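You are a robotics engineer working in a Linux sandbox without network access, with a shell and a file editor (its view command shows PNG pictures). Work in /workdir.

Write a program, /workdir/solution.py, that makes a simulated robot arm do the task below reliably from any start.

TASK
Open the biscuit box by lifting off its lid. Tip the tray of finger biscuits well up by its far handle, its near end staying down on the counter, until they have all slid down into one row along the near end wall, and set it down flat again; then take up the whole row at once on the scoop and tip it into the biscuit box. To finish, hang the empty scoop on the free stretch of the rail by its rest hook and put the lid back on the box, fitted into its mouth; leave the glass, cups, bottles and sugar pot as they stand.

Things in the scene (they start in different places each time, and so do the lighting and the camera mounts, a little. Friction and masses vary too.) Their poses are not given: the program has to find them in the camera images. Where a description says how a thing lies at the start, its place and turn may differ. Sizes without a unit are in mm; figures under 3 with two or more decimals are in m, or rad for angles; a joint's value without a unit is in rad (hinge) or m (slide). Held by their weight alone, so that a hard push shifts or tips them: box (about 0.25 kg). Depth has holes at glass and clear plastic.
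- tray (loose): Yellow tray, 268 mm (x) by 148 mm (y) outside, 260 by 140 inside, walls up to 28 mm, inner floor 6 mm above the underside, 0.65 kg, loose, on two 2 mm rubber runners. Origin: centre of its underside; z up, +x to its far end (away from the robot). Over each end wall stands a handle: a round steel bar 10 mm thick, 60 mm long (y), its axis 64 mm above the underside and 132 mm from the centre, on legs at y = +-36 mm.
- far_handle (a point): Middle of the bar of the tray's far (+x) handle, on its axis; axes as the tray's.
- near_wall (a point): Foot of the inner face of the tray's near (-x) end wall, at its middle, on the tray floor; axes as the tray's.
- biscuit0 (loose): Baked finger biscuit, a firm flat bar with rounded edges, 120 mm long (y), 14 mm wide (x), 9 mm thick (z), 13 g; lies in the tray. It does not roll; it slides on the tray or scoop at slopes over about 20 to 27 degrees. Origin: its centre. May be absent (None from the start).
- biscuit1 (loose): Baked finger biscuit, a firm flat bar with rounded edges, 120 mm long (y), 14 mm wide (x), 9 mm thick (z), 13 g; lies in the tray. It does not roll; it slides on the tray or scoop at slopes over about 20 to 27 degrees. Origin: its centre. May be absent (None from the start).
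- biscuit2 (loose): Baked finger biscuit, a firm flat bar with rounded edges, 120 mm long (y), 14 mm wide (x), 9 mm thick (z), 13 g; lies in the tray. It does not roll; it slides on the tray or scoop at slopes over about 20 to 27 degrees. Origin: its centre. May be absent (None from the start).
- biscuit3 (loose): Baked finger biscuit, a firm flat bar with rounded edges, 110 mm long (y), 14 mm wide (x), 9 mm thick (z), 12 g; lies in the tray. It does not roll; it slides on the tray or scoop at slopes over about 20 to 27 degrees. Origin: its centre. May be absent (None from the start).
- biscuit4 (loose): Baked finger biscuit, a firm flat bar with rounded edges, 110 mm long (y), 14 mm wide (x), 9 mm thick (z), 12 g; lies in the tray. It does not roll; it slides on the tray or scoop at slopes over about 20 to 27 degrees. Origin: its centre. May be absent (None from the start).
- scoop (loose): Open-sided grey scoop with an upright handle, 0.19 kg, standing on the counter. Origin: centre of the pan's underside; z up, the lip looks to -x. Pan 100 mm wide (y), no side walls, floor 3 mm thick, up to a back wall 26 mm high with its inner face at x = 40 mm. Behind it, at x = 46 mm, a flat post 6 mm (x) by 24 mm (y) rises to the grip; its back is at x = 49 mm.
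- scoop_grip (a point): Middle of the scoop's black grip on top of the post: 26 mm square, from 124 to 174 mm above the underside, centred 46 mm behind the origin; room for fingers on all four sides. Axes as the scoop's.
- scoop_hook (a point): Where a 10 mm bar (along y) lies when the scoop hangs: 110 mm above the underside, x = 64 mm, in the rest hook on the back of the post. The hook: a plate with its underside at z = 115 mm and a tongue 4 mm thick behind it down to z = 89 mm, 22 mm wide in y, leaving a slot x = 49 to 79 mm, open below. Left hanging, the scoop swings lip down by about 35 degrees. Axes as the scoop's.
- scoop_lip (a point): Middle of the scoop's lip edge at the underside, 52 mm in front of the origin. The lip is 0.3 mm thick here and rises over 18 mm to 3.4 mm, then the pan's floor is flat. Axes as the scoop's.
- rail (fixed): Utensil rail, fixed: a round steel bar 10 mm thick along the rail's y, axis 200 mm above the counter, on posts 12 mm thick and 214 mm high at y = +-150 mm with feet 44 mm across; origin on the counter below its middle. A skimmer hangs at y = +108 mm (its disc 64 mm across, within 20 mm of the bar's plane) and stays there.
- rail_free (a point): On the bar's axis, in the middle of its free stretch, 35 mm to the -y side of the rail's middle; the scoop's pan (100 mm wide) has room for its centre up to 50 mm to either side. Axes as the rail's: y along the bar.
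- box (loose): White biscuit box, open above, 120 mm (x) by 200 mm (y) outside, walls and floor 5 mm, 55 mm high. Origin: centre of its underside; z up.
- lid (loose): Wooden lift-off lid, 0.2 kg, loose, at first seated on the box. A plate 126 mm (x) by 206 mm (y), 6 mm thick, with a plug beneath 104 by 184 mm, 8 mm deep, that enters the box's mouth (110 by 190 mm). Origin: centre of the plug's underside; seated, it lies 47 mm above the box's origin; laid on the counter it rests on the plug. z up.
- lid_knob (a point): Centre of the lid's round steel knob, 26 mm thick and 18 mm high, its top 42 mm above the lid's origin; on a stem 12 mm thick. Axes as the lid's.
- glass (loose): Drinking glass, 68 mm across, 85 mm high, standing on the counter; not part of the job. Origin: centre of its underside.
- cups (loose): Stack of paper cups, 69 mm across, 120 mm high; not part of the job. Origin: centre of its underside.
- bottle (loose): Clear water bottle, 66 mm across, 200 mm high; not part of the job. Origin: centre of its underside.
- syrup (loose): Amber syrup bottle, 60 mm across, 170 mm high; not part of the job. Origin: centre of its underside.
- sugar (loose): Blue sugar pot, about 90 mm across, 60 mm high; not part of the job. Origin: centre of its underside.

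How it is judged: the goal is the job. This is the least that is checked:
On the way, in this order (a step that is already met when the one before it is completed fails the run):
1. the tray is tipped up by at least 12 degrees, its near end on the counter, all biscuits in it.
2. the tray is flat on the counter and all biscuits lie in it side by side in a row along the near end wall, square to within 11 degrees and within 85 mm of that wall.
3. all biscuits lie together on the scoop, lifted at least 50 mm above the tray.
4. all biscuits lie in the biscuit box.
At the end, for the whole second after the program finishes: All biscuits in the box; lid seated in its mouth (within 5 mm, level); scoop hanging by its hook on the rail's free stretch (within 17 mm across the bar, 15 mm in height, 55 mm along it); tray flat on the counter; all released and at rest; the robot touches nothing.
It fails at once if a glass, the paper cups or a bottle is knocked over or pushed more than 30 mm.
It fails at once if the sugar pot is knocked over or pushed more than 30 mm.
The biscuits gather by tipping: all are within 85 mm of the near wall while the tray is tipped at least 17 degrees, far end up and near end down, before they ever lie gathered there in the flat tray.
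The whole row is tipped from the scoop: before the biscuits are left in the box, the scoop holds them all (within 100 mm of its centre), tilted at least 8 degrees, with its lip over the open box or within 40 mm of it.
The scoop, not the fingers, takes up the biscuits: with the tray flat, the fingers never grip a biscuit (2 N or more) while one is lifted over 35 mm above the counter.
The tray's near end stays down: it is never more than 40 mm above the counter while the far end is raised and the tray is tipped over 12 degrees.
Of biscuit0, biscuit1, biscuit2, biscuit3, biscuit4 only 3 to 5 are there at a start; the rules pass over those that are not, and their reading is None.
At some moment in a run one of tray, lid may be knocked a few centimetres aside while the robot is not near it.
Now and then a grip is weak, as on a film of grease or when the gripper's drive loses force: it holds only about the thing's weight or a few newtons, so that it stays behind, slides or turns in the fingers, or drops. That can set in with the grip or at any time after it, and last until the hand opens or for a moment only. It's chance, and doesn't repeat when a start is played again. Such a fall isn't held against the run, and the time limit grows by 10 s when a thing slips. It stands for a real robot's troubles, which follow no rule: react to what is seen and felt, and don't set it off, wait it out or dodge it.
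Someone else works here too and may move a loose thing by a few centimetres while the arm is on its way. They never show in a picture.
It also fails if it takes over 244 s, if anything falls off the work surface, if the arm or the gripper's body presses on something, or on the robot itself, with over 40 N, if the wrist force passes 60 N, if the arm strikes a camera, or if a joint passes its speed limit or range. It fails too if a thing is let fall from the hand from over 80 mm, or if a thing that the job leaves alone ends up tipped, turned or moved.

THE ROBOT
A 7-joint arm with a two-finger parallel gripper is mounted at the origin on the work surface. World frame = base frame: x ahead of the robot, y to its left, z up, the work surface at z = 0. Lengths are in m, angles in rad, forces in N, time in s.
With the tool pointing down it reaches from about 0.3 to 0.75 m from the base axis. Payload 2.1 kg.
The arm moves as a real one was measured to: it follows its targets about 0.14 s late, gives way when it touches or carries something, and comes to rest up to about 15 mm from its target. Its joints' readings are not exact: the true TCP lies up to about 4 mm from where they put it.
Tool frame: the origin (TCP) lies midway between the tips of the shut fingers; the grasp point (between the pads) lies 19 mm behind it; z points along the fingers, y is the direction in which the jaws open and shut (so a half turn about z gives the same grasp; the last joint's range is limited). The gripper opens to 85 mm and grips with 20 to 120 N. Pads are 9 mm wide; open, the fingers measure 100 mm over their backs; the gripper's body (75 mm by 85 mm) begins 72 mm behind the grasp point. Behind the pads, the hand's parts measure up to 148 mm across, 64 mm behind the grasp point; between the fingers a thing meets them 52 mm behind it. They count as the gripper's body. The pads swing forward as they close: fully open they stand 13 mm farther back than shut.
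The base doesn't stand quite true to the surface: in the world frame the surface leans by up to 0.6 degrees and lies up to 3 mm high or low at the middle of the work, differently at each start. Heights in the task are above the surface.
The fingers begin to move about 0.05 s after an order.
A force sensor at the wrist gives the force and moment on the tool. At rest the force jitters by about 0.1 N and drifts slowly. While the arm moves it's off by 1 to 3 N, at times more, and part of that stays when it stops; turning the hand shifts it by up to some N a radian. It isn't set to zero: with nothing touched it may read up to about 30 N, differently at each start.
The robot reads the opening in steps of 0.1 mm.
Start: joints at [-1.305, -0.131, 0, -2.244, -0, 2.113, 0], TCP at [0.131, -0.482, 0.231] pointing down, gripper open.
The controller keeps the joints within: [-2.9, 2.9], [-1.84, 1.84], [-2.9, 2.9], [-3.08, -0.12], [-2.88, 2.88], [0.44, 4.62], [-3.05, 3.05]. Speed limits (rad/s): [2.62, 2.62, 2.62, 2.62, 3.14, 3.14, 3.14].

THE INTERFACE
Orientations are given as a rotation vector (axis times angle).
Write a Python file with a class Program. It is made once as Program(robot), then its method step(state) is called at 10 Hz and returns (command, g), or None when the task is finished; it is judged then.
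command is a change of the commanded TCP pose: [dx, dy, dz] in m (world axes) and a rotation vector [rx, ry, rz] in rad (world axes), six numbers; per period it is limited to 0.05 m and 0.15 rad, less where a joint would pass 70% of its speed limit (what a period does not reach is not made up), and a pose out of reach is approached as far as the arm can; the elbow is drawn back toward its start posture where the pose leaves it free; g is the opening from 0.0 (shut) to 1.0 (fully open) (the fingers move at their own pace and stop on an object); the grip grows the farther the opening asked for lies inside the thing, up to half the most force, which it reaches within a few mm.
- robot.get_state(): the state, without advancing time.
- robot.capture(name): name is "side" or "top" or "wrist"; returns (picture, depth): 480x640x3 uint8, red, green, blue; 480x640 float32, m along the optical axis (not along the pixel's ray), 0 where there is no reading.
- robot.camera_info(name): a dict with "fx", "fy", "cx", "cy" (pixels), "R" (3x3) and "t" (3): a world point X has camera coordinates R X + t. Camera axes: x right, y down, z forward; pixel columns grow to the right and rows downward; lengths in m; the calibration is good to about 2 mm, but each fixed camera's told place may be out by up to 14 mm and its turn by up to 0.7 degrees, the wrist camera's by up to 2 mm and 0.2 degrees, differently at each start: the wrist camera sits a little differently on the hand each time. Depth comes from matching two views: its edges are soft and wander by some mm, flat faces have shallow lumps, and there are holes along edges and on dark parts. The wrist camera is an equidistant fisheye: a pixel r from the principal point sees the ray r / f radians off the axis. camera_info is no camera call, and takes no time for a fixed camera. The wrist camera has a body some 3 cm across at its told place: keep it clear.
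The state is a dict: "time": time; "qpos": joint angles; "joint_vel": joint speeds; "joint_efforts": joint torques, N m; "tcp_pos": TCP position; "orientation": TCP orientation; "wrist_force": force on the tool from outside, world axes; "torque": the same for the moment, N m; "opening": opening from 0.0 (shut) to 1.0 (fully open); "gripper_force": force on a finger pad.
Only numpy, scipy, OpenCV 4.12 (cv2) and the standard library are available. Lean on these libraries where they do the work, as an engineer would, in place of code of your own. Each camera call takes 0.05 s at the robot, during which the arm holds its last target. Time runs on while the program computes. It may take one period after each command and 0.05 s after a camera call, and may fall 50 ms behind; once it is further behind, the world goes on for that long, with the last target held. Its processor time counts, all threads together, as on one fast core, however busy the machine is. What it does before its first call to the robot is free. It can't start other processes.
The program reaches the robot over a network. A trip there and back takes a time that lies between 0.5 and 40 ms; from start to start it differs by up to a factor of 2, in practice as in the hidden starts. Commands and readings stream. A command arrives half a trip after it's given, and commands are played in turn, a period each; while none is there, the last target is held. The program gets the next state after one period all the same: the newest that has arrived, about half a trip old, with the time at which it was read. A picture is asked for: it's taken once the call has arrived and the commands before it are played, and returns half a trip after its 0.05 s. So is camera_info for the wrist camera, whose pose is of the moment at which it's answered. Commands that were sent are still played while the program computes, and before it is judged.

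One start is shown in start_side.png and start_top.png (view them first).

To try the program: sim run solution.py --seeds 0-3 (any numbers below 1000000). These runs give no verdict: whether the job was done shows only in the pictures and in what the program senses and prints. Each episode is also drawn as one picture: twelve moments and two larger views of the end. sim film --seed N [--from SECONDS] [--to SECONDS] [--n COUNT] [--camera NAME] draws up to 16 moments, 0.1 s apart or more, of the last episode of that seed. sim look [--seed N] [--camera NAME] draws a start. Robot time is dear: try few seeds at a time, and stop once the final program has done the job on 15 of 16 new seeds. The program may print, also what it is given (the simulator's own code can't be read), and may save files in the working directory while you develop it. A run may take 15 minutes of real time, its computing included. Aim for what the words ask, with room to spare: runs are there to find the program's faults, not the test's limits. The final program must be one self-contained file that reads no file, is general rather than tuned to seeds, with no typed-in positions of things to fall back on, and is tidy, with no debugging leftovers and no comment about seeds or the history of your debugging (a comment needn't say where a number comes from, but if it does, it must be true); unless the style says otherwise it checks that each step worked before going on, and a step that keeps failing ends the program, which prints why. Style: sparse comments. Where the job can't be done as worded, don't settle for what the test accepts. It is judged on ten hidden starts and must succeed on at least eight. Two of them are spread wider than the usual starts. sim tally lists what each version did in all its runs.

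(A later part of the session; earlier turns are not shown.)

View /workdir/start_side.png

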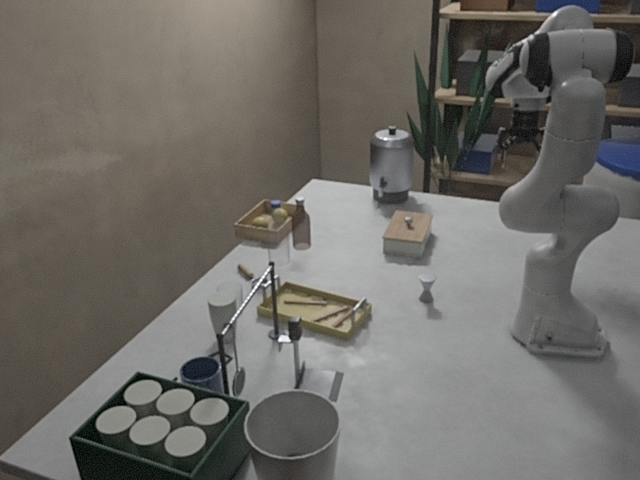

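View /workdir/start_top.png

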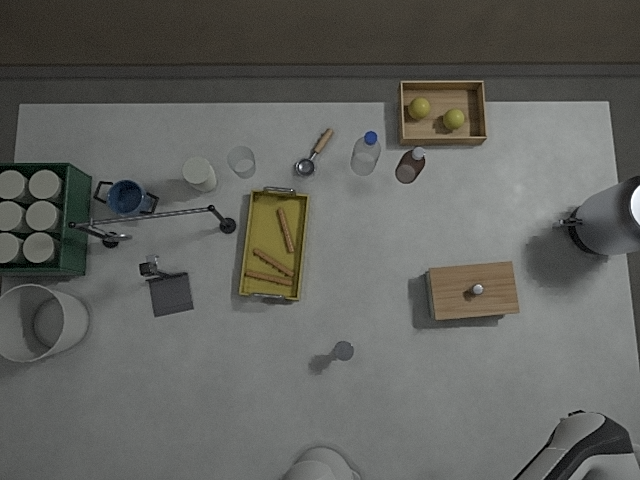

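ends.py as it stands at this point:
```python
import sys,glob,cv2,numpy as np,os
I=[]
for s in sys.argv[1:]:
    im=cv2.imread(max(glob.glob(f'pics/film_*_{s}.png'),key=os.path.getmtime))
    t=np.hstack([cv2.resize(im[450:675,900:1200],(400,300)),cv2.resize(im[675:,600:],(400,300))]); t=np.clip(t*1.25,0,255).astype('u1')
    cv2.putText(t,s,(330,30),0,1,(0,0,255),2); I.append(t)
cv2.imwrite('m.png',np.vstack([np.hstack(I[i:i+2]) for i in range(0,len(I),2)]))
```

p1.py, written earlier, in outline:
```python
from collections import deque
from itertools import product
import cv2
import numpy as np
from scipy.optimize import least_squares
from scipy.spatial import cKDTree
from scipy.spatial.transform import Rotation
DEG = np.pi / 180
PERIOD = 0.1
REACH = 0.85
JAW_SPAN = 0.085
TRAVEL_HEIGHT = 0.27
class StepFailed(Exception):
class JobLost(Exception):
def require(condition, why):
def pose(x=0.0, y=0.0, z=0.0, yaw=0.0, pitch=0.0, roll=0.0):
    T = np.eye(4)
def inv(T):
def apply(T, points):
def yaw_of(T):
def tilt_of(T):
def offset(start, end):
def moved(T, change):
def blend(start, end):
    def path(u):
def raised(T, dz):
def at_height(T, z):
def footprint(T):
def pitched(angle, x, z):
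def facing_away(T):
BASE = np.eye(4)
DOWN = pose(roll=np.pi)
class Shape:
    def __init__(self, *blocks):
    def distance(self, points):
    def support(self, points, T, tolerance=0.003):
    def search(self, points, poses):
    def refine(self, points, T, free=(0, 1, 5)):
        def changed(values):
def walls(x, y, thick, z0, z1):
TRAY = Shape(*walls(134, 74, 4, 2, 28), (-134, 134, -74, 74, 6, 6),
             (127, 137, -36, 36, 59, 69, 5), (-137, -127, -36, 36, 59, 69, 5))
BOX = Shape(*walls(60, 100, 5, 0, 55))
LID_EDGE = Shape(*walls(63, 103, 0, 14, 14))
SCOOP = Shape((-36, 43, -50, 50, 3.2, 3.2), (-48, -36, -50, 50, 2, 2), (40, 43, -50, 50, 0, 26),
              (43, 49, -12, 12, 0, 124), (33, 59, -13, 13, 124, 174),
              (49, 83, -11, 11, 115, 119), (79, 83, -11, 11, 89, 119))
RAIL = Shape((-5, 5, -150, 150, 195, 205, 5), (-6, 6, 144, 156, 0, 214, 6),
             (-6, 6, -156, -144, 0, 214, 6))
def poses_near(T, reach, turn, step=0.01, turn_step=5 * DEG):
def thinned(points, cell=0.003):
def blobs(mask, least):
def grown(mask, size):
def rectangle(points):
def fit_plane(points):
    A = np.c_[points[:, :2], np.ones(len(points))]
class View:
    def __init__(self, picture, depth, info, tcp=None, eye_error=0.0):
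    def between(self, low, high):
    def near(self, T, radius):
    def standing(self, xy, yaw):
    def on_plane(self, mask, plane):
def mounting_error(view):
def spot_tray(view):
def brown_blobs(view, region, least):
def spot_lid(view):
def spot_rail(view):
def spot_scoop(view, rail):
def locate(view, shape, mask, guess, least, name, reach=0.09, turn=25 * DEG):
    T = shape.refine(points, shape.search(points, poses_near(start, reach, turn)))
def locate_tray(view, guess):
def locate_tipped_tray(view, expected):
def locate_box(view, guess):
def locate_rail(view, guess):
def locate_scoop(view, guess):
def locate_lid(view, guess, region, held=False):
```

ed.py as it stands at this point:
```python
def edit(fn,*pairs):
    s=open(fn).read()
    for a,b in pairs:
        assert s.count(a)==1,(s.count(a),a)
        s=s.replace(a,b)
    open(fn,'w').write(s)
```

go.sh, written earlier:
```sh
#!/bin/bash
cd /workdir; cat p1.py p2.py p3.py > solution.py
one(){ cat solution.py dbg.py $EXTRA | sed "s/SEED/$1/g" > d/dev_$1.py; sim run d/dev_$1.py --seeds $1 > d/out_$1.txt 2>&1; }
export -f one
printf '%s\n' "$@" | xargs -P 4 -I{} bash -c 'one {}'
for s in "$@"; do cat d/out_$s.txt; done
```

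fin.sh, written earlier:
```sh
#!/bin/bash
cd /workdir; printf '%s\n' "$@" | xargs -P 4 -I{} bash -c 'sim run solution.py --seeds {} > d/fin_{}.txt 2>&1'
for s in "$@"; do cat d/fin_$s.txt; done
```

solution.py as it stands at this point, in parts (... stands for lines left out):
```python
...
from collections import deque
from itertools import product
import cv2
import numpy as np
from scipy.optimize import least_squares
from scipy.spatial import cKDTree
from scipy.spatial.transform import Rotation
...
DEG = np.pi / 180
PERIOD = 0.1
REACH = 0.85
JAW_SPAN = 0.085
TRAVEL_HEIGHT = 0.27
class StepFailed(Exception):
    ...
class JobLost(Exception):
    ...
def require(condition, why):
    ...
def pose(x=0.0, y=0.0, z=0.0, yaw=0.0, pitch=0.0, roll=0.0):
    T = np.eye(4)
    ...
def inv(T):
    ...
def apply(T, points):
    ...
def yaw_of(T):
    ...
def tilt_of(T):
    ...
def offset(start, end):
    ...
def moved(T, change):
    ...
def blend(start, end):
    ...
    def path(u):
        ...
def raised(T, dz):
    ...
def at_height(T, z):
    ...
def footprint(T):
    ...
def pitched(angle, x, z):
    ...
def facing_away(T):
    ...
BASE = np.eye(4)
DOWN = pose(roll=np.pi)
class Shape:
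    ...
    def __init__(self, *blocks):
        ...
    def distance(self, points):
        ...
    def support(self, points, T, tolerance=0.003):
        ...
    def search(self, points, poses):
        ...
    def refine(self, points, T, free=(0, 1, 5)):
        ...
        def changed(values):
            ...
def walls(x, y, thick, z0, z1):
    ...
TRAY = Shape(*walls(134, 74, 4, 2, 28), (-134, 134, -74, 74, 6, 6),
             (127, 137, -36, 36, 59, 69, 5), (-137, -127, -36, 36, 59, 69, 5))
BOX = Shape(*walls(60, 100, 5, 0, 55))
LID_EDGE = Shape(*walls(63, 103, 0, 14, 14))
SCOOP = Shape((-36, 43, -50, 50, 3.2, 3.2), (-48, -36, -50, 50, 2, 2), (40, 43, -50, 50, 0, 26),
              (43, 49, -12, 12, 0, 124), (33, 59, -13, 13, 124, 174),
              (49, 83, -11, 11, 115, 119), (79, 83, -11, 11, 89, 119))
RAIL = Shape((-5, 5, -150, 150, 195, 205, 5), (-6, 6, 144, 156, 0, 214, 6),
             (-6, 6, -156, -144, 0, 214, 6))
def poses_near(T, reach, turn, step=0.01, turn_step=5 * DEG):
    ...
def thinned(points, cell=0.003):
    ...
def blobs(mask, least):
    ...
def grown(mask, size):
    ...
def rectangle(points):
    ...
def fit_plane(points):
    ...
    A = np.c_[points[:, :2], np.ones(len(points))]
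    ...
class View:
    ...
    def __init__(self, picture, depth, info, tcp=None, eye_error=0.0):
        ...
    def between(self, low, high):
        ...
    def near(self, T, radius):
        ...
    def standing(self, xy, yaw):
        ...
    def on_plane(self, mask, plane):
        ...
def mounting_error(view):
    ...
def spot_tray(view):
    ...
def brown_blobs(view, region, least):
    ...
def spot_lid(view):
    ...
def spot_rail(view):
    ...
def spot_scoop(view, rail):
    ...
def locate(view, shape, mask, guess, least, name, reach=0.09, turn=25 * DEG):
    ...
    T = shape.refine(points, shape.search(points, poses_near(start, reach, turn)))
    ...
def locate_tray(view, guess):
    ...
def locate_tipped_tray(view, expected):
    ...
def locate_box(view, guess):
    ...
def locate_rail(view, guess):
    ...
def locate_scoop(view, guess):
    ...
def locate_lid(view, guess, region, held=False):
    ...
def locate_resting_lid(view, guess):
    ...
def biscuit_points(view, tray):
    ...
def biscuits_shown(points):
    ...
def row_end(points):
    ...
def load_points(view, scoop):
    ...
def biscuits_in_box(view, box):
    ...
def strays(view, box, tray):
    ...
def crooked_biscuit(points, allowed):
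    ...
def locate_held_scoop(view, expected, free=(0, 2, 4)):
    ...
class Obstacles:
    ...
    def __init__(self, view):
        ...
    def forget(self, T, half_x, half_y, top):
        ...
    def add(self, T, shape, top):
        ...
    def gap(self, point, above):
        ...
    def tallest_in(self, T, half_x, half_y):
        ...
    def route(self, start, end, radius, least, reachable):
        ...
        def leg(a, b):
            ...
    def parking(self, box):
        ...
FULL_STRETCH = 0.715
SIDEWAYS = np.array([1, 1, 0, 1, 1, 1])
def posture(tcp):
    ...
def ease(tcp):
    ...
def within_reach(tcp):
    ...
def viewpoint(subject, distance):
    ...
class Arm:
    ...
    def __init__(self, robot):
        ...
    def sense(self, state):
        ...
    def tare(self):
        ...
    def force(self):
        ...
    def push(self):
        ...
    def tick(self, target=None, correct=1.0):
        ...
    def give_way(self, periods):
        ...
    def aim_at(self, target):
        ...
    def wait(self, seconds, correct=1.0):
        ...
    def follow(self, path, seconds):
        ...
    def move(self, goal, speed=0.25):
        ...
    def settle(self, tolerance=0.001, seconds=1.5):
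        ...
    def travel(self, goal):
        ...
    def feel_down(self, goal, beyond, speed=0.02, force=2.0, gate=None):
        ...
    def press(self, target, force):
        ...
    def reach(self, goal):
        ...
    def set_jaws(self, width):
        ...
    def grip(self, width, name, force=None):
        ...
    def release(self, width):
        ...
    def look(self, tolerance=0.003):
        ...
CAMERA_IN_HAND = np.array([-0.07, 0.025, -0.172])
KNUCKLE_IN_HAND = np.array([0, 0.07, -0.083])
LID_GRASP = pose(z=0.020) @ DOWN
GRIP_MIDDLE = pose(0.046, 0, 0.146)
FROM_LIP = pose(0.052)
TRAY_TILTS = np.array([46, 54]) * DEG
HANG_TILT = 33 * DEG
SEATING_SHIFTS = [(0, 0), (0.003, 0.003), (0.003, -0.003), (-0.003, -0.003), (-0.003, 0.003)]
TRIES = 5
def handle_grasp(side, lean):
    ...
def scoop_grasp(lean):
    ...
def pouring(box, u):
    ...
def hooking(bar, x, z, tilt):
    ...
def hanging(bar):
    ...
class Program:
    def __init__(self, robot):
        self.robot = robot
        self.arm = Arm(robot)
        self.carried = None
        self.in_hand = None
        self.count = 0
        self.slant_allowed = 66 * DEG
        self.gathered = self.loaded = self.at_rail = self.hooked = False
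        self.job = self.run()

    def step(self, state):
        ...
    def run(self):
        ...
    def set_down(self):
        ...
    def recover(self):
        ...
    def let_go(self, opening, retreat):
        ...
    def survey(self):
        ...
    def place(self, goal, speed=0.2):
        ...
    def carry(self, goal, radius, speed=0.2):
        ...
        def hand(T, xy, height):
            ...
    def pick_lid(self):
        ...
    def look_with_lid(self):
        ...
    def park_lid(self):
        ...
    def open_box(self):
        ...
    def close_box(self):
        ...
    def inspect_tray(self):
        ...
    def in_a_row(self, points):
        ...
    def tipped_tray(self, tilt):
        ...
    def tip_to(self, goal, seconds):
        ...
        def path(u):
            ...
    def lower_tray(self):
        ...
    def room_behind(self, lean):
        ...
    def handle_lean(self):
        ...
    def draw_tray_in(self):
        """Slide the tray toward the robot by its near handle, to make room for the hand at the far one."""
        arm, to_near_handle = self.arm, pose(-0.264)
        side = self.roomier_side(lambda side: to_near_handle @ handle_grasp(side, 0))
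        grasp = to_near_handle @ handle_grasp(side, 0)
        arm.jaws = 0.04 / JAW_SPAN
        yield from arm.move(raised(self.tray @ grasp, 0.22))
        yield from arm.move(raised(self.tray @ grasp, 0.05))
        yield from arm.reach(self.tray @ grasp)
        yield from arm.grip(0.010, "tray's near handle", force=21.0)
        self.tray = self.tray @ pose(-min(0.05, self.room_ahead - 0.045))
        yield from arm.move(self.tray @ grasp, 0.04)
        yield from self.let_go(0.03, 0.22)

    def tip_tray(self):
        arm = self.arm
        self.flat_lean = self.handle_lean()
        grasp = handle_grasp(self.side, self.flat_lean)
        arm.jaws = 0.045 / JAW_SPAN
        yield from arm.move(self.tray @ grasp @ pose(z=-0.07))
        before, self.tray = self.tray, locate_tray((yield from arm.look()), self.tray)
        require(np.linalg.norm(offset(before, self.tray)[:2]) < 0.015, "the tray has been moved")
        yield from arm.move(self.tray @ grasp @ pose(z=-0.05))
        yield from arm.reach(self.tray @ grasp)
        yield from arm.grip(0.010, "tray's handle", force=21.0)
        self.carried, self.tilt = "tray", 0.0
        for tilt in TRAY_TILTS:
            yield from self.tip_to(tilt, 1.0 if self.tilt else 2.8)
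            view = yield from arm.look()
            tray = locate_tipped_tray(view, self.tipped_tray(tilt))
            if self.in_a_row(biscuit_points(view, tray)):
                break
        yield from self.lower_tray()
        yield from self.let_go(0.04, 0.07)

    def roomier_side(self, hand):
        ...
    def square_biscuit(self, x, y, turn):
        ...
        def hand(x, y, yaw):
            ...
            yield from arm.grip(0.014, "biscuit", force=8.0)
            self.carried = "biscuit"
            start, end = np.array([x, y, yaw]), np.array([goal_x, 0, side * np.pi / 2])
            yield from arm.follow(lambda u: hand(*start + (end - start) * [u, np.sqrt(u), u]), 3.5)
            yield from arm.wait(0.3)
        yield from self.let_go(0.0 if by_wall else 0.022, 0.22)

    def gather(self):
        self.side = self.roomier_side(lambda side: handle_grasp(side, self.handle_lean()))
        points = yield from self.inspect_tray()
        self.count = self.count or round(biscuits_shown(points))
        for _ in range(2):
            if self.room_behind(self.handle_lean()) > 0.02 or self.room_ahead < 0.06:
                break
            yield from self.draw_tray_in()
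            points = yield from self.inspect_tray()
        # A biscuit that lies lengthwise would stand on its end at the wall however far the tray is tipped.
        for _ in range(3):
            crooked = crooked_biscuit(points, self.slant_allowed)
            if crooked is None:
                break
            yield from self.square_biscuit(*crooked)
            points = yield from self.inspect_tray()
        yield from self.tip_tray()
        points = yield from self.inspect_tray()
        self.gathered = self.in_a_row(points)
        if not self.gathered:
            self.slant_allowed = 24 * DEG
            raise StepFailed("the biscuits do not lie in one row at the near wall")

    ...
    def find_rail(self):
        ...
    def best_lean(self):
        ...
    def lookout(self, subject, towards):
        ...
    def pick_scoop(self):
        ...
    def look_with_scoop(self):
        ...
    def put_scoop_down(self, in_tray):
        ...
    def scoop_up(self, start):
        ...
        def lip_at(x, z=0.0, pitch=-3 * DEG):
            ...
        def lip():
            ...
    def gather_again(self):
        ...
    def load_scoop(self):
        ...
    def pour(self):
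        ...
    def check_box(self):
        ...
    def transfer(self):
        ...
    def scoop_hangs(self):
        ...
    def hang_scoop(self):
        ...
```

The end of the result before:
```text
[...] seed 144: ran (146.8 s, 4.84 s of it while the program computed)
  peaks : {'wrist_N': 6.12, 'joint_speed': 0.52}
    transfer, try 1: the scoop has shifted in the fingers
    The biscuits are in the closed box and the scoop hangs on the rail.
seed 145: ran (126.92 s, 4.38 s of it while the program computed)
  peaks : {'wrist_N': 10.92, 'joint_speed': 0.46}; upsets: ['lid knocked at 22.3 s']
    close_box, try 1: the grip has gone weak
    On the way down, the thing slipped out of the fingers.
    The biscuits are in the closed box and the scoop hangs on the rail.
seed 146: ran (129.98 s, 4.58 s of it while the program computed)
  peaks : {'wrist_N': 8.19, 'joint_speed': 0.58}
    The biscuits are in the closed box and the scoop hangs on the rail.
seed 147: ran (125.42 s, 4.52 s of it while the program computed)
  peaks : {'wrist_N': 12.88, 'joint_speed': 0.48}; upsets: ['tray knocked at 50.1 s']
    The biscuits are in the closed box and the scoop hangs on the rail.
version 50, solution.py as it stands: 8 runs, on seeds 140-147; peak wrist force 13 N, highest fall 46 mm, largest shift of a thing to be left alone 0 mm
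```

```bash
cd /workdir && for b in "148 149 150 151" "152 153 154 155"; do ./fin.sh $b | grep -v "drawn\|1 run\|printed:" | sed 's/(forces smoothed.*limit)//'; sim tally | tail -1; done; python3 ends.py 140 141 142 143 144 145 146 147; cp m.png m1.png; python3 ends.py 148 149 150 151 152 153 154 155
```

View /workdir/m1.png

View /workdir/m.png

```text
seed 148: ran (133.39 s, 4.74 s of it while the program computed)
  peaks : {'wrist_N': 6.89, 'joint_speed': 0.45}; upsets: ['lid knocked at 19.2 s']
    gather, try 1: the biscuits do not lie in one row at the near wall
    gather, try 2: the biscuits do not lie in one row at the near wall
    gather, try 3: the biscuits do not lie in one row at the near wall
    gather, try 4: the biscuits do not lie in one row at the near wall
    gather, try 5: the biscuits do not lie in one row at the near wall
    Giving up: gather keeps failing.
seed 149: ran (153.47 s, 4.97 s of it while the program computed)
  peaks : {'wrist_N': 9.82, 'joint_speed': 0.61}; upsets: ['tray knocked at 48.2 s']
    gather, try 1: the biscuits do not lie in one row at the near wall
    The biscuits are in the closed box and the scoop hangs on the rail.
seed 150: ran (120.12 s, 4.28 s of it while the program computed)
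  peaks : {'wrist_N': 8.93, 'joint_speed': 0.46}
    The biscuits are in the closed box and the scoop hangs on the rail.
seed 151: ran (154.34 s, 5.07 s of it while the program computed)
  peaks : {'wrist_N': 6.72, 'joint_speed': 0.61}; upsets: ['tray knocked at 35.6 s']
    gather, try 1: the biscuits do not lie in one row at the near wall
    transfer, try 1: the grip has gone weak
    On the way down, the thing slipped out of the fingers.
    The biscuits are in the closed box and the scoop hangs on the rail.
version 50, solution.py as it stands: 12 runs, on seeds 140-151; peak wrist force 13 N, highest fall 46 mm, largest shift of a thing to be left alone 114 mm
seed 152: ran (120.17 s, 3.92 s of it while the program computed)
  peaks : {'wrist_N': 9.81, 'joint_speed': 0.59}
    The biscuits are in the closed box and the scoop hangs on the rail.
seed 153: ran (145.3 s, 4.45 s of it while the program computed)
  peaks : {'wrist_N': 11.79, 'joint_speed': 0.53}; upsets: ['lid knocked at 32.0 s']
    The biscuits are in the closed box and the scoop hangs on the rail.
seed 154: ran (123.32 s, 3.98 s of it while the program computed)
  peaks : {'wrist_N': 7.85, 'joint_speed': 0.62}
    The biscuits are in the closed box and the scoop hangs on the rail.
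seed 155: ran (124.67 s, 3.81 s of it while the program computed)
  peaks : {'wrist_N': 7.45, 'joint_speed': 0.62}
    The biscuits are in the closed box and the scoop hangs on the rail.
version 50, solution.py as it stands: 16 runs, on seeds 140-155; peak wrist force 13 N, highest fall 46 mm, largest shift of a thing to be left alone 114 mm
```

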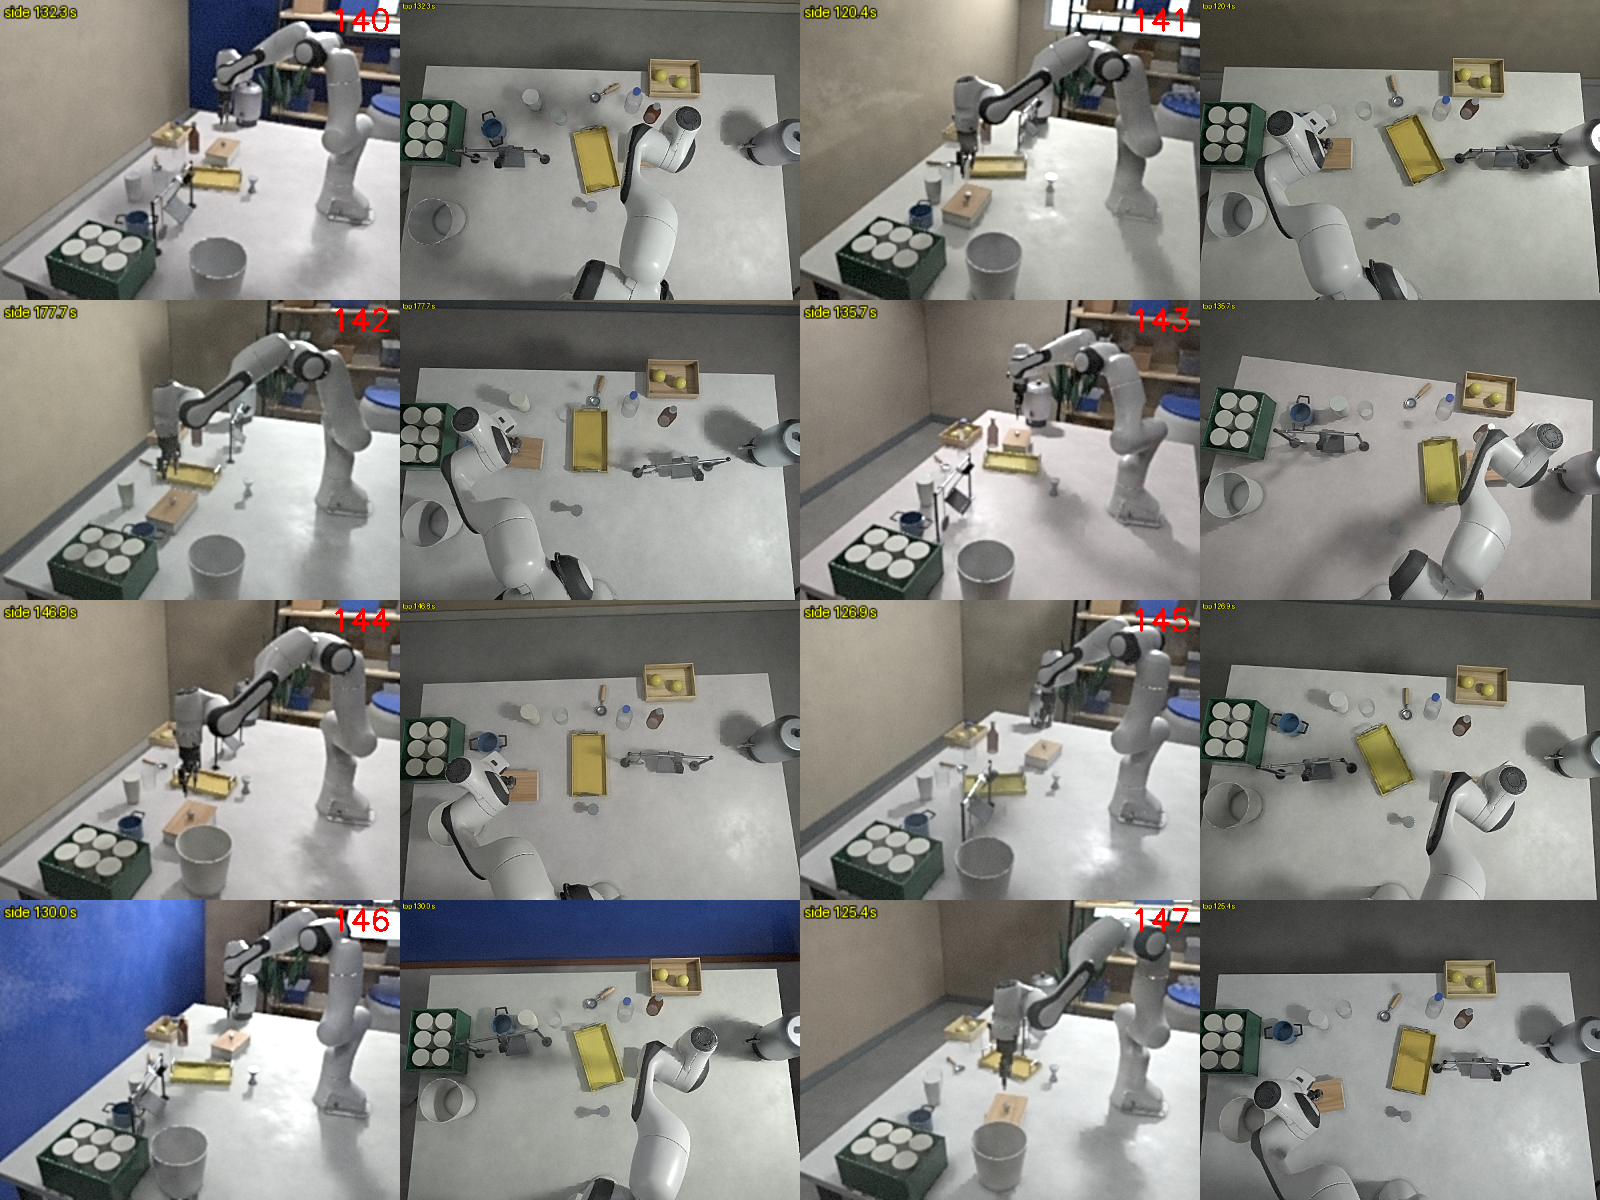

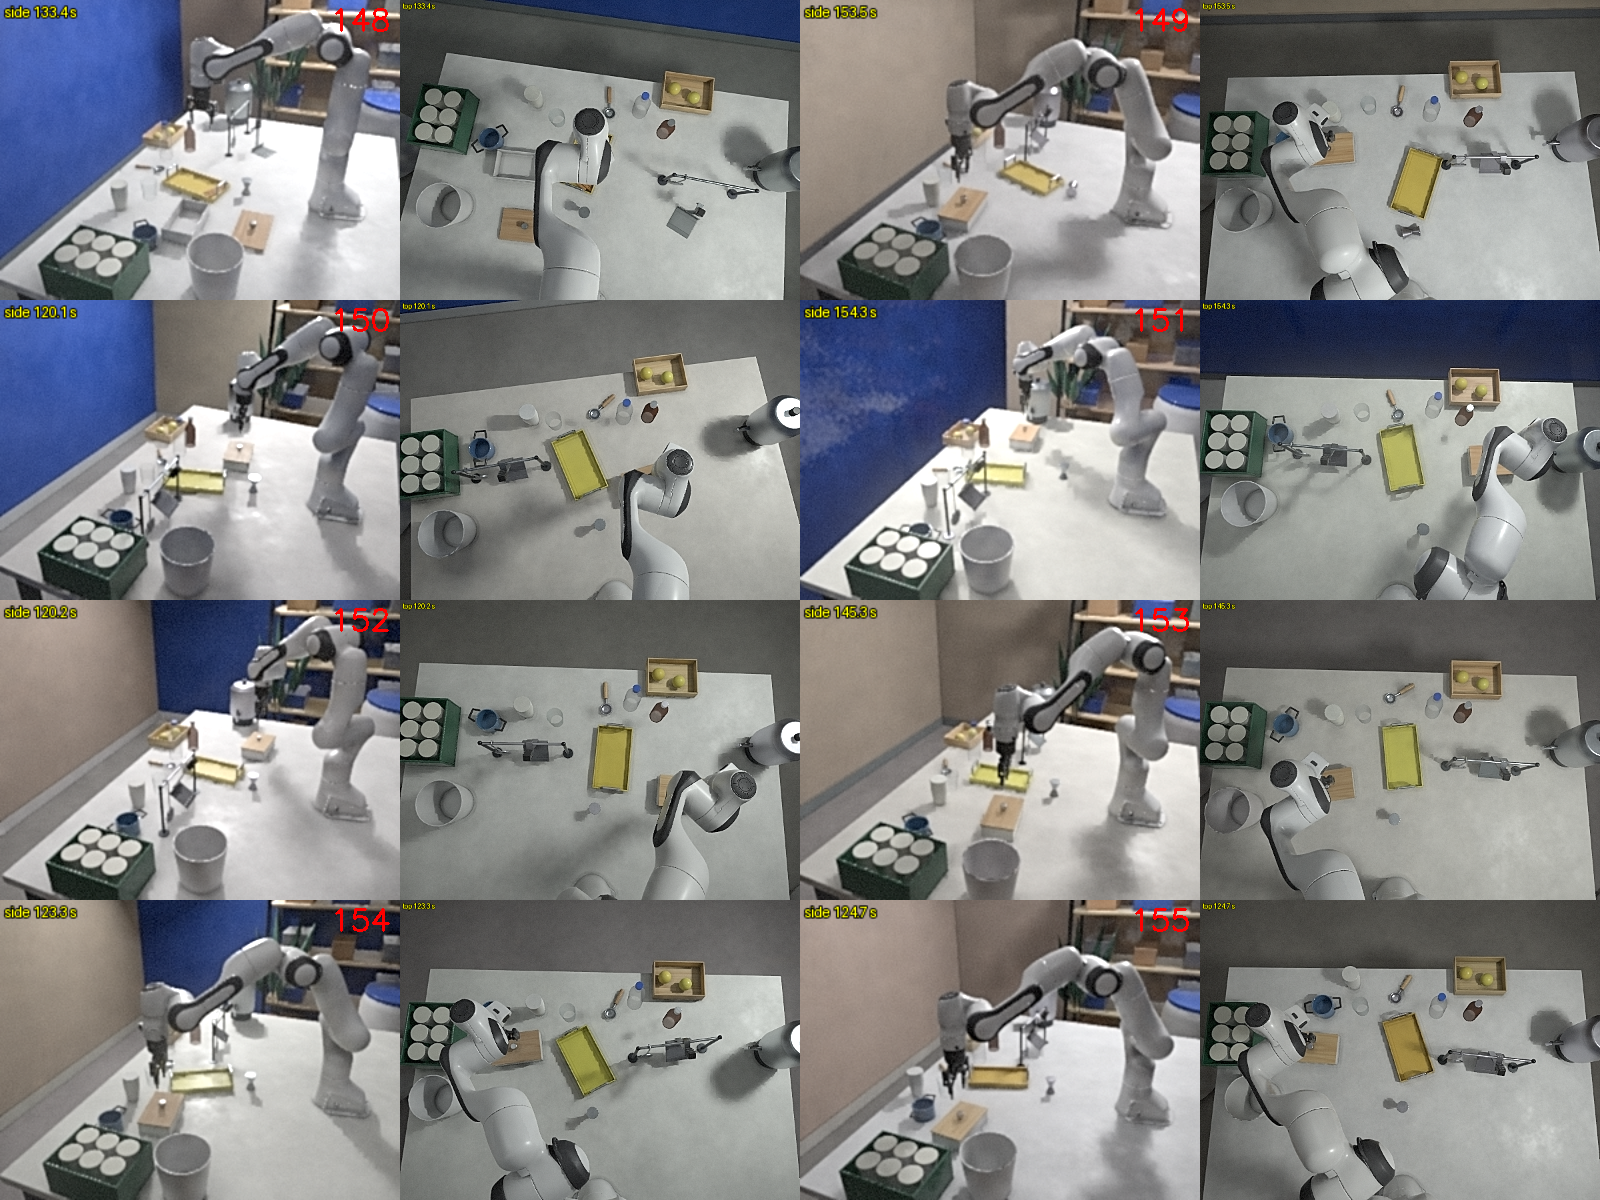

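```bash
cd /workdir && sim film --seed 149 --from 22 --to 52 --n 16 --camera side;  sim film --seed 149 --from 47.6 --to 49.1 --n 4 --camera top; sim film --seed 148 --from 20 --to 65 --n 16 --camera wrist
```

```text
picture: /workdir/pics/part_48_149.png
picture: /workdir/pics/part_49_149.png
picture: /workdir/pics/part_50_148.png
```

View /workdir/pics/part_48_149.png

View /workdir/pics/part_49_149.png

View /workdir/pics/part_50_148.png

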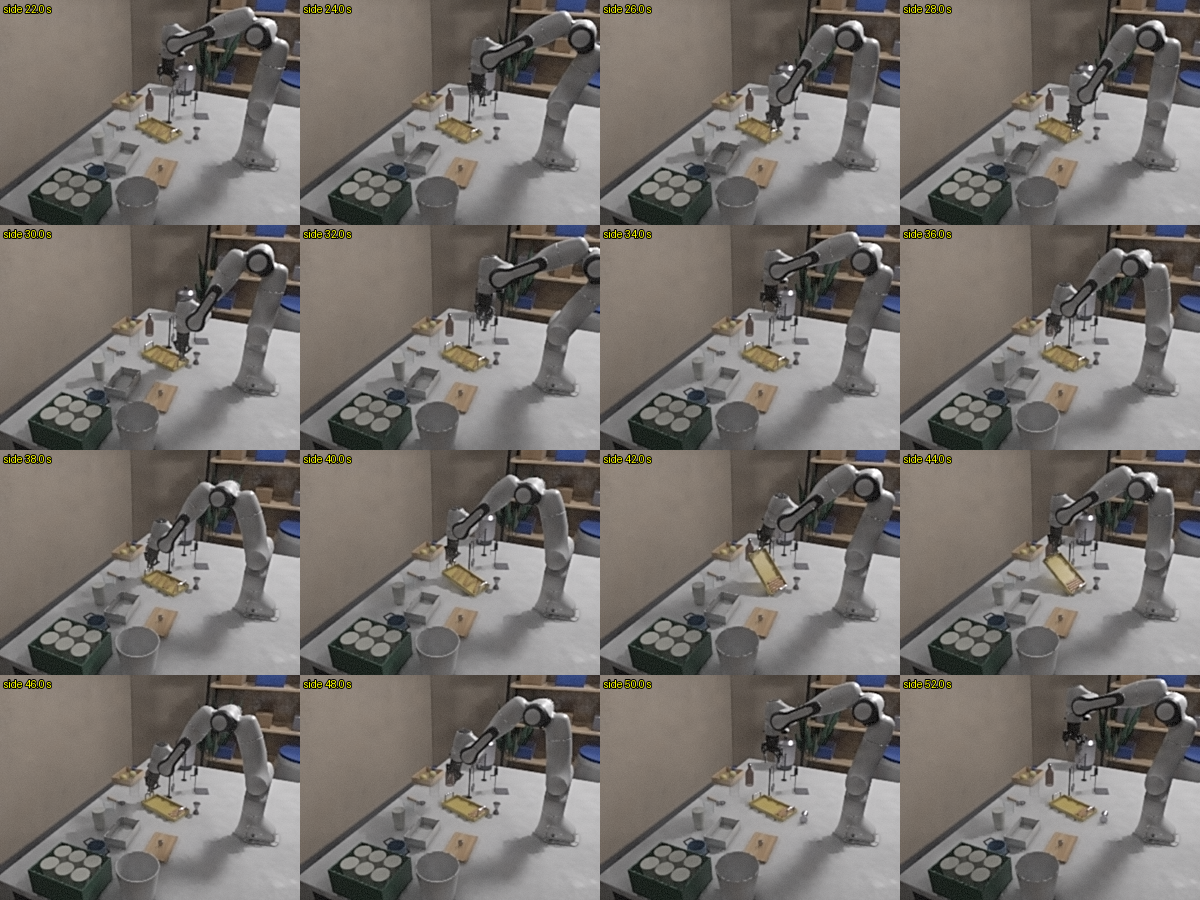

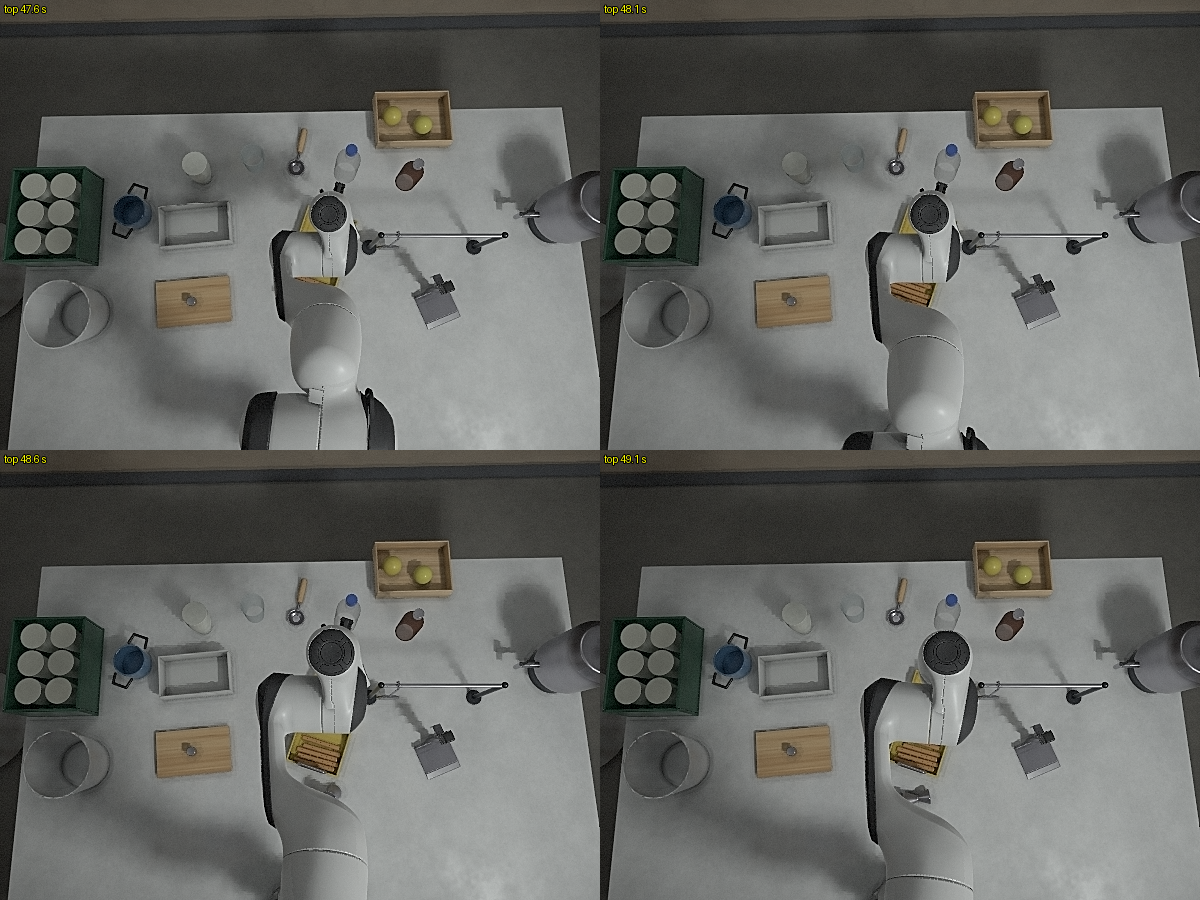

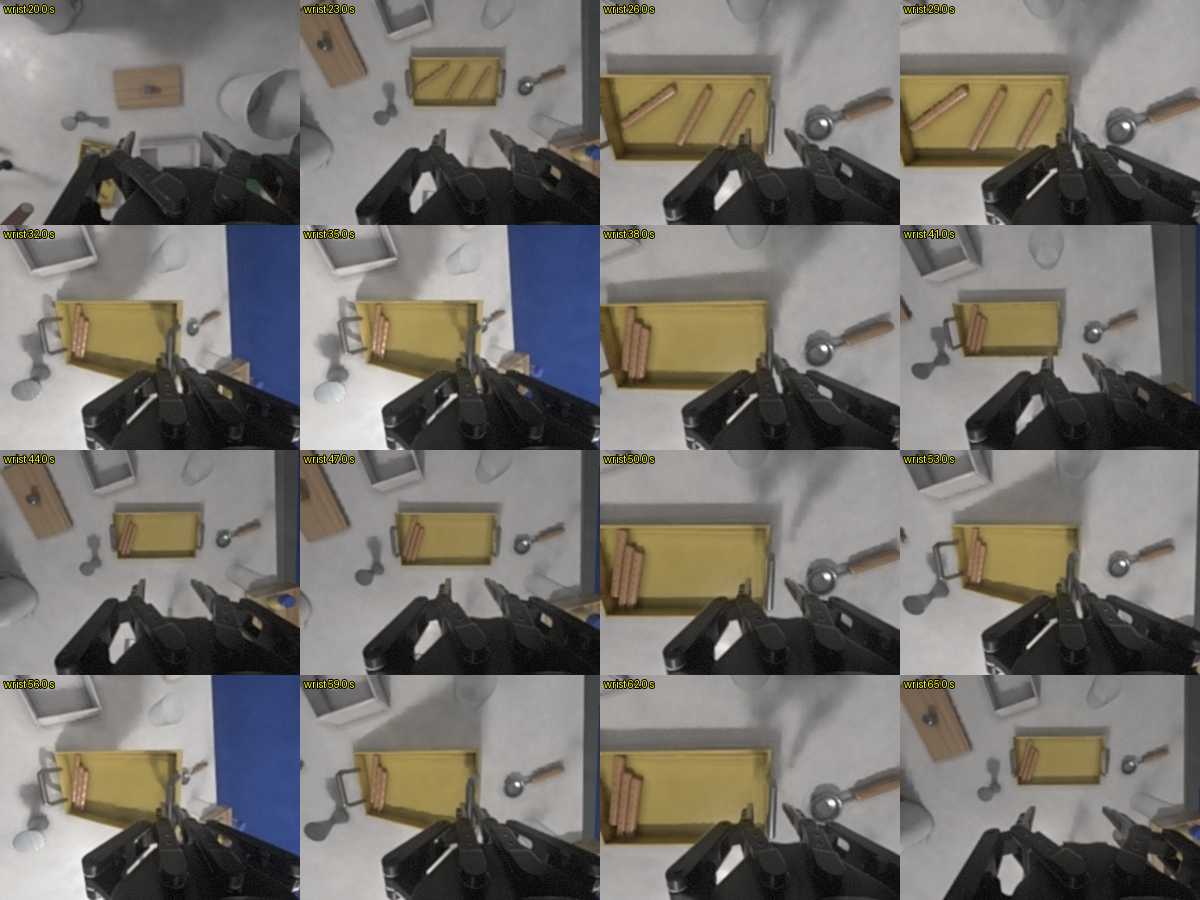

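```bash
cd /workdir && cat > x7.py <<'E'
TRIES=2
E
EXTRA=x7.py ./go.sh 148 >/dev/null; sed -n '/> gather/,$p' d/run_148.txt | sed 's/np.float64//g' | cut -c1-110; python3 - <<'E'
import pickle
from p1 import *
C=pickle.load(open('d/run_148.pkl','rb'))['caps']; I=[]
for i in (6,8,9,11):
    I.append(cv2.resize(np.clip(C[i][0][100:360,0:320,::-1]*1.4,0,255).astype('u1'),None,fx=1.4,fy=1.4) if i!=9 else cv2.resize(np.clip(C[i][0][110:240,220:380,::-1]*1.4,0,255).astype('u1'),(448,364)))
cv2.imwrite('m.png',np.hstack(I))
E
```

View /workdir/m.png

```text
18.6 > gather []
18.6 > inspect_tray []
22.6 c5 locate_tray [554.9  78.3   3.1 -15.5   0.5   0.8]
22.6 c5 biscuits_shown 3008.7
22.6 c5 crooked_biscuit None
22.6 > tip_tray []
24.8 c6 locate_tray [555.1  77.8   4.  -15.7   0.5   0.8]
27.0    reach None w 45.0 0 F [-0.3  0.1 -0.4] err [-1.2 -0.2 -2.1 -0.   0.4  0. ]
28.3    grip None w 8.1 24 F [-1.   0.   0.2] err [-1.1  0.  -0.4  0.   0.3  0.1]
28.3 > tip_to [(802.9), 2800.0]
31.8 c7 locate_tipped_tray [514.8  86.1  97.5 -16.5 -45.4   1.1] vs [-2.9 -1.5  0.3  0.   0.2 -0. ]
31.8 c7 biscuits_shown 3078.3
31.8 c7 row_end 58.4
31.8 > tip_to [(942.5), 1000.0]
34.0 c8 locate_tipped_tray [500.6  89.2 109.4 -17.4 -53.2   1.4] vs [-3.5 -2.2  0.8 -0.3  0.3 -0.4]
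34.0 c8 biscuits_shown 3018.6
34.0 c8 row_end 58.0
34.0 > lower_tray []
34.0 > tip_to [52.4, 3000.0]
38.4    feel_down 0.8 w 8.1 24 F [-5.1  0.7  5.6] err [ 0.4 -0.4  0.  -0.1 -0.   0. ]
39.5 > inspect_tray []
42.1 c9 locate_tray [553.1  76.6   3.3 -14.7   0.4   0.8]
42.1 c9 biscuits_shown 3098.1
42.1 c9 row_end 58.3
42.1 ## gather, try 1: the biscuits do not lie in one row at the near wall
42.1 > recover []
44.0 > gather []
44.0 > inspect_tray []
45.3 c10 locate_tray [553.1  76.5   3.1 -14.7   0.5   0.8]
45.3 c10 crooked_biscuit None
45.3 > tip_tray []
47.6 c11 locate_tray [553.6  75.9   3.8 -14.8   0.4   0.8]
49.3    reach None w 45.0 0 F [-0.2  0.4 -0.3] err [ 0.6 -0.1  0.5 -0.  -0.1 -0. ]
50.6    grip None w 8.1 24 F [-2.3  0.5  2.7] err [-0.6  0.1  0.2 -0.   0.2 -0. ]
50.6 > tip_to [(802.9), 2800.0]
54.0 c12 locate_tipped_tray [513.8  84.4  97.9 -15.8 -45.7   1.3] vs [-2.2 -0.7  0.5 -0.1 -0.1  0.1]
54.0 c12 biscuits_shown 3036.0
54.0 c12 row_end 57.6
54.0 > tip_to [(942.5), 1000.0]
56.2 c13 locate_tipped_tray [499.1  87.2 109.6 -17.  -53.3   1.5] vs [-3.2 -1.6  1.1 -0.6  0.2 -0.7]
56.2 c13 biscuits_shown 3053.4
56.2 c13 row_end 57.7
56.2 > lower_tray []
56.2 > tip_to [52.4, 3000.0]
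60.6    feel_down 0.3 w 8.1 24 F [-4.6  0.5  5.5] err [ 0.  -0.1  0.  -0.1 -0.   0. ]
61.7 > inspect_tray []
64.2 c14 locate_tray [552.4  75.3   3.3 -14.    0.4   0.8]
64.2 c14 biscuits_shown 3088.2
64.2 c14 row_end 58.2
64.2 ## gather, try 2: the biscuits do not lie in one row at the near wall
64.2 ## Giving up: gather keeps failing.
```

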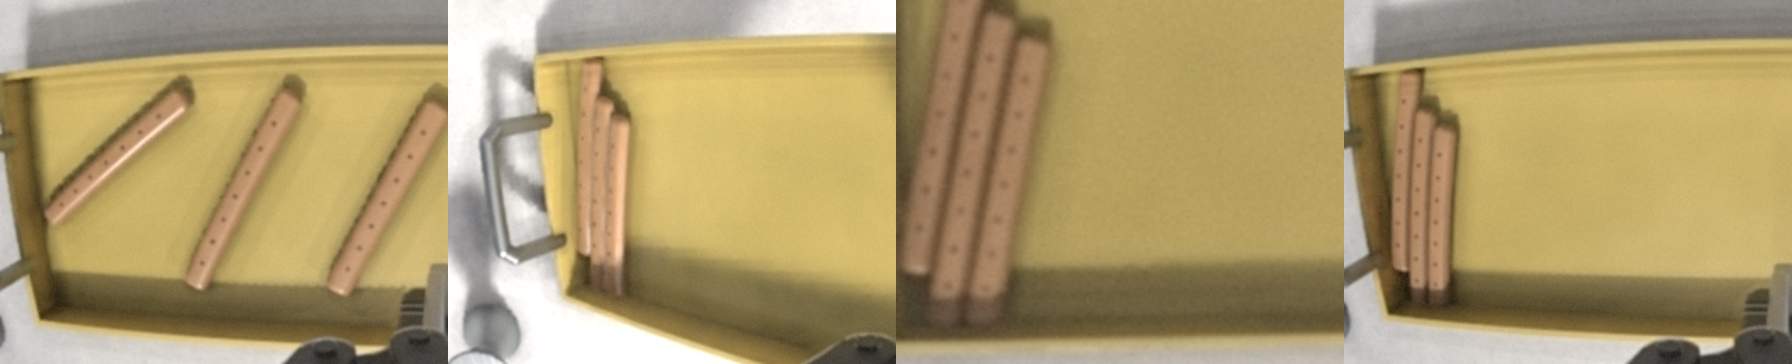

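```bash
cd /workdir && cp solution.py d/v50.py && python3 - <<'E'
from ed import edit
edit('p3.py',
('''        self.slant_allowed = 66 * DEG
''',''),
('self.gathered = self.loaded =','self.wedged = self.gathered = self.loaded ='),
('''            if self.in_a_row(biscuit_points(view, tray)):
                break
''','''            self.wedged = not self.in_a_row(biscuit_points(view, tray))
            if not self.wedged:
                break
'''),
('''        self.tray = self.tray @ pose(-min(0.05, self.room_ahead - 0.045))
''','''        wanted = 0.033 - self.room_behind(self.handle_lean())
        self.tray = self.tray @ pose(-min(wanted, self.room_ahead - 0.045))
'''),
('''    def gather(self):
''','''    def nudge_row(self, points):
        """Free a row that is wedged between the side walls: push its proud end with the shut fingertips."""
        arm, x = self.arm, row_end(points) - 0.13
        y = np.clip(np.median(points[points[:, 0] > x - 0.004, 1]), -0.04, 0.04)

        def hand(x):
            return self.tray @ pose(x, y, 0.009) @ DOWN

        arm.jaws = 0.0
        yield from arm.move(raised(hand(x + 0.018), 0.22))
        yield from arm.move(raised(hand(x + 0.018), 0.04))
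        yield from arm.reach(hand(x + 0.018))
        arm.tare()
        for x in np.arange(x + 0.018, 0.014 * self.count - 0.134, -0.001):
            yield from arm.tick(hand(x))
            if arm.force @ self.tray[:3, 0] > 3.5:
                break
        yield from arm.move(hand(x + 0.012), 0.05)
        yield from self.let_go(0.0, 0.22)

    def gather(self):
'''),
('''            crooked = crooked_biscuit(points, self.slant_allowed)
''','''            crooked = crooked_biscuit(points, (24 if self.wedged else 66) * DEG)
'''),
('''        yield from self.tip_tray()
''','''        if self.wedged and row_end(points) < 0.014 * self.count + 0.04:
            yield from self.nudge_row(points)
            yield from self.inspect_tray()
        yield from self.tip_tray()
'''),
('''        if not self.gathered:
            self.slant_allowed = 24 * DEG
            raise StepFailed("the biscuits do not lie in one row at the near wall")
''','''        require(self.gathered, "the biscuits do not lie in one row at the near wall")
'''))
E
grep -n slant_allowed p3.py; ./go.sh 148 149 104 | grep -v "drawn\|1 run\|printed:"; sed -n '/> gather/,/> find_rail/p' d/run_148.txt | sed 's/np.float64//g' | grep -E "nudge|row_end|##|locate_tray|reach" | cut -c1-110; for s in 149 104; do echo == $s; sed -n '/> gather/,/> find_rail/p' d/run_$s.txt | grep -E "##|locate_tray|draw" | cut -c1-110; done; sim tally | tail -4
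```

```text
seed 148: ran (174.92 s, 5.56 s of it while the program computed)
  peaks (forces smoothed over 0.04 s; joint_speed as a share of its limit): {'wrist_N': 6.66, 'joint_speed': 0.58}; upsets: ['lid knocked at 19.3 s']
    30.1 gather, try 1: the thing slipped out of the fingers
    53.0 gather, try 2: the biscuits do not lie in one row at the near wall
    173.4 The biscuits are in the closed box and the scoop hangs on the rail.
seed 149: ran (154.23 s, 4.93 s of it while the program computed)
  peaks (forces smoothed over 0.04 s; joint_speed as a share of its limit): {'wrist_N': 9.25, 'joint_speed': 0.61}; upsets: ['tray knocked at 47.9 s']
    49.5 gather, try 1: the biscuits do not lie in one row at the near wall
    152.7 The biscuits are in the closed box and the scoop hangs on the rail.
seed 104: ran (164.49 s, 4.84 s of it while the program computed)
  peaks (forces smoothed over 0.04 s; joint_speed as a share of its limit): {'wrist_N': 5.91, 'joint_speed': 0.55}; upsets: ['tray knocked at 30.3 s']
    144.2 close_box, try 1: the thing slipped out of the fingers
    163.0 The biscuits are in the closed box and the scoop hangs on the rail.
22.6 c5 locate_tray [555.1  78.4   3.1 -15.6   0.5   0.8]
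24.9 c6 locate_tray [555.   77.9   4.  -15.6   0.5   0.8]
27.8    reach None w 45.0 0 F [-0.1  0.2 -0.5] err [-0.5  0.1  0.6  0.  -0.   0. ]
30.1 ## gather, try 1: the thing slipped out of the fingers
34.1 c7 locate_tray [554.3  78.4   3.2 -15.5   0.5   0.8]
36.3 c8 locate_tray [554.5  77.9   3.8 -15.6   0.5   0.8]
38.0    reach None w 45.0 0 F [-0.2  0.4 -0.1] err [ 0.8  0.   0.5 -0.1 -0.1  0. ]
42.8 c9 row_end 64.3
44.9 c10 row_end 64.2
53.0 c11 locate_tray [552.5  77.3   3.3 -14.7   0.4   0.8]
53.0 c11 row_end 62.9
53.0 ## gather, try 2: the biscuits do not lie in one row at the near wall
56.2 c12 locate_tray [552.2  77.2   3.1 -14.8   0.5   0.8]
56.2 c12 row_end 62.5
56.2 > nudge_row [(4456, 3)]
56.2 c12 row_end 62.5
62.6    reach None w 0.0 0 F [-0.2 -0.1  1.5] err [ 1.4  0.1 -0.4 -0.  -0.1  0.1]
72.1 c13 locate_tray [552.3  77.1   3.  -14.9   0.5   0.8]
74.3 c14 locate_tray [552.8  76.6   3.9 -14.9   0.5   0.8]
76.4    reach None w 45.0 0 F [-0.3  0.2 -0.1] err [-1.3 -0.3 -2.1 -0.2  0.4 -0. ]
81.6 c15 row_end 42.2
89.5 c16 locate_tray [551.   77.5   3.3 -14.9   0.4   0.8]
89.5 c16 row_end 42.4
== 149
22.7 c5 locate_tray [548.8 -53.   -2.5 -20.6   0.4   0.5]
22.7 > draw_tray_in []
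33.5 c6 locate_tray [520.4 -42.9  -2.1 -19.9   0.4   0.5]
35.6 c7 locate_tray [520.4 -44.3  -1.8 -20.    0.4   0.5]
49.5 c9 locate_tray [474.4 -63.5  -2.6 -17.5   0.4   0.6]
49.5 ## gather, try 1: the biscuits do not lie in one row at the near wall
53.1 c10 locate_tray [475.1 -63.1  -2.6 -17.6   0.4   0.6]
55.4 c11 locate_tray [474.9 -64.3  -1.4 -17.6   0.4   0.5]
69.8 c13 locate_tray [473.4 -62.6  -2.5 -17.5   0.4   0.6]
== 104
18.9 c5 locate_tray [582.3 -72.3  -0.4 -11.7   0.4   0.6]
18.9 > draw_tray_in []
35.8 c6 locate_tray [604.5 -83.   -0.5 -11.6   0.3   0.6]
35.8 > draw_tray_in []
52.6 c7 locate_tray [579.9 -77.   -0.2 -11.3   0.3   0.6]
54.8 c8 locate_tray [579.1 -79.1  -0.3 -11.5   0.3   0.5]
70.8 c10 locate_tray [580.5 -77.4  -0.  -11.5   0.3   0.6]
version 52, d/dev_104.py: 1 runs, on seeds 104; peak wrist force 6 N, highest fall 41 mm, largest shift of a thing to be left alone 0 mm
version 53, d/dev_148.py: 1 runs, on seeds 148; peak wrist force 7 N, highest fall 42 mm, largest shift of a thing to be left alone 0 mm
version 54, d/dev_149.py: 1 runs, on seeds 149; peak wrist force 9 N, highest fall 37 mm, largest shift of a thing to be left alone 5 mm
The program as it stands hasn't run.
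```

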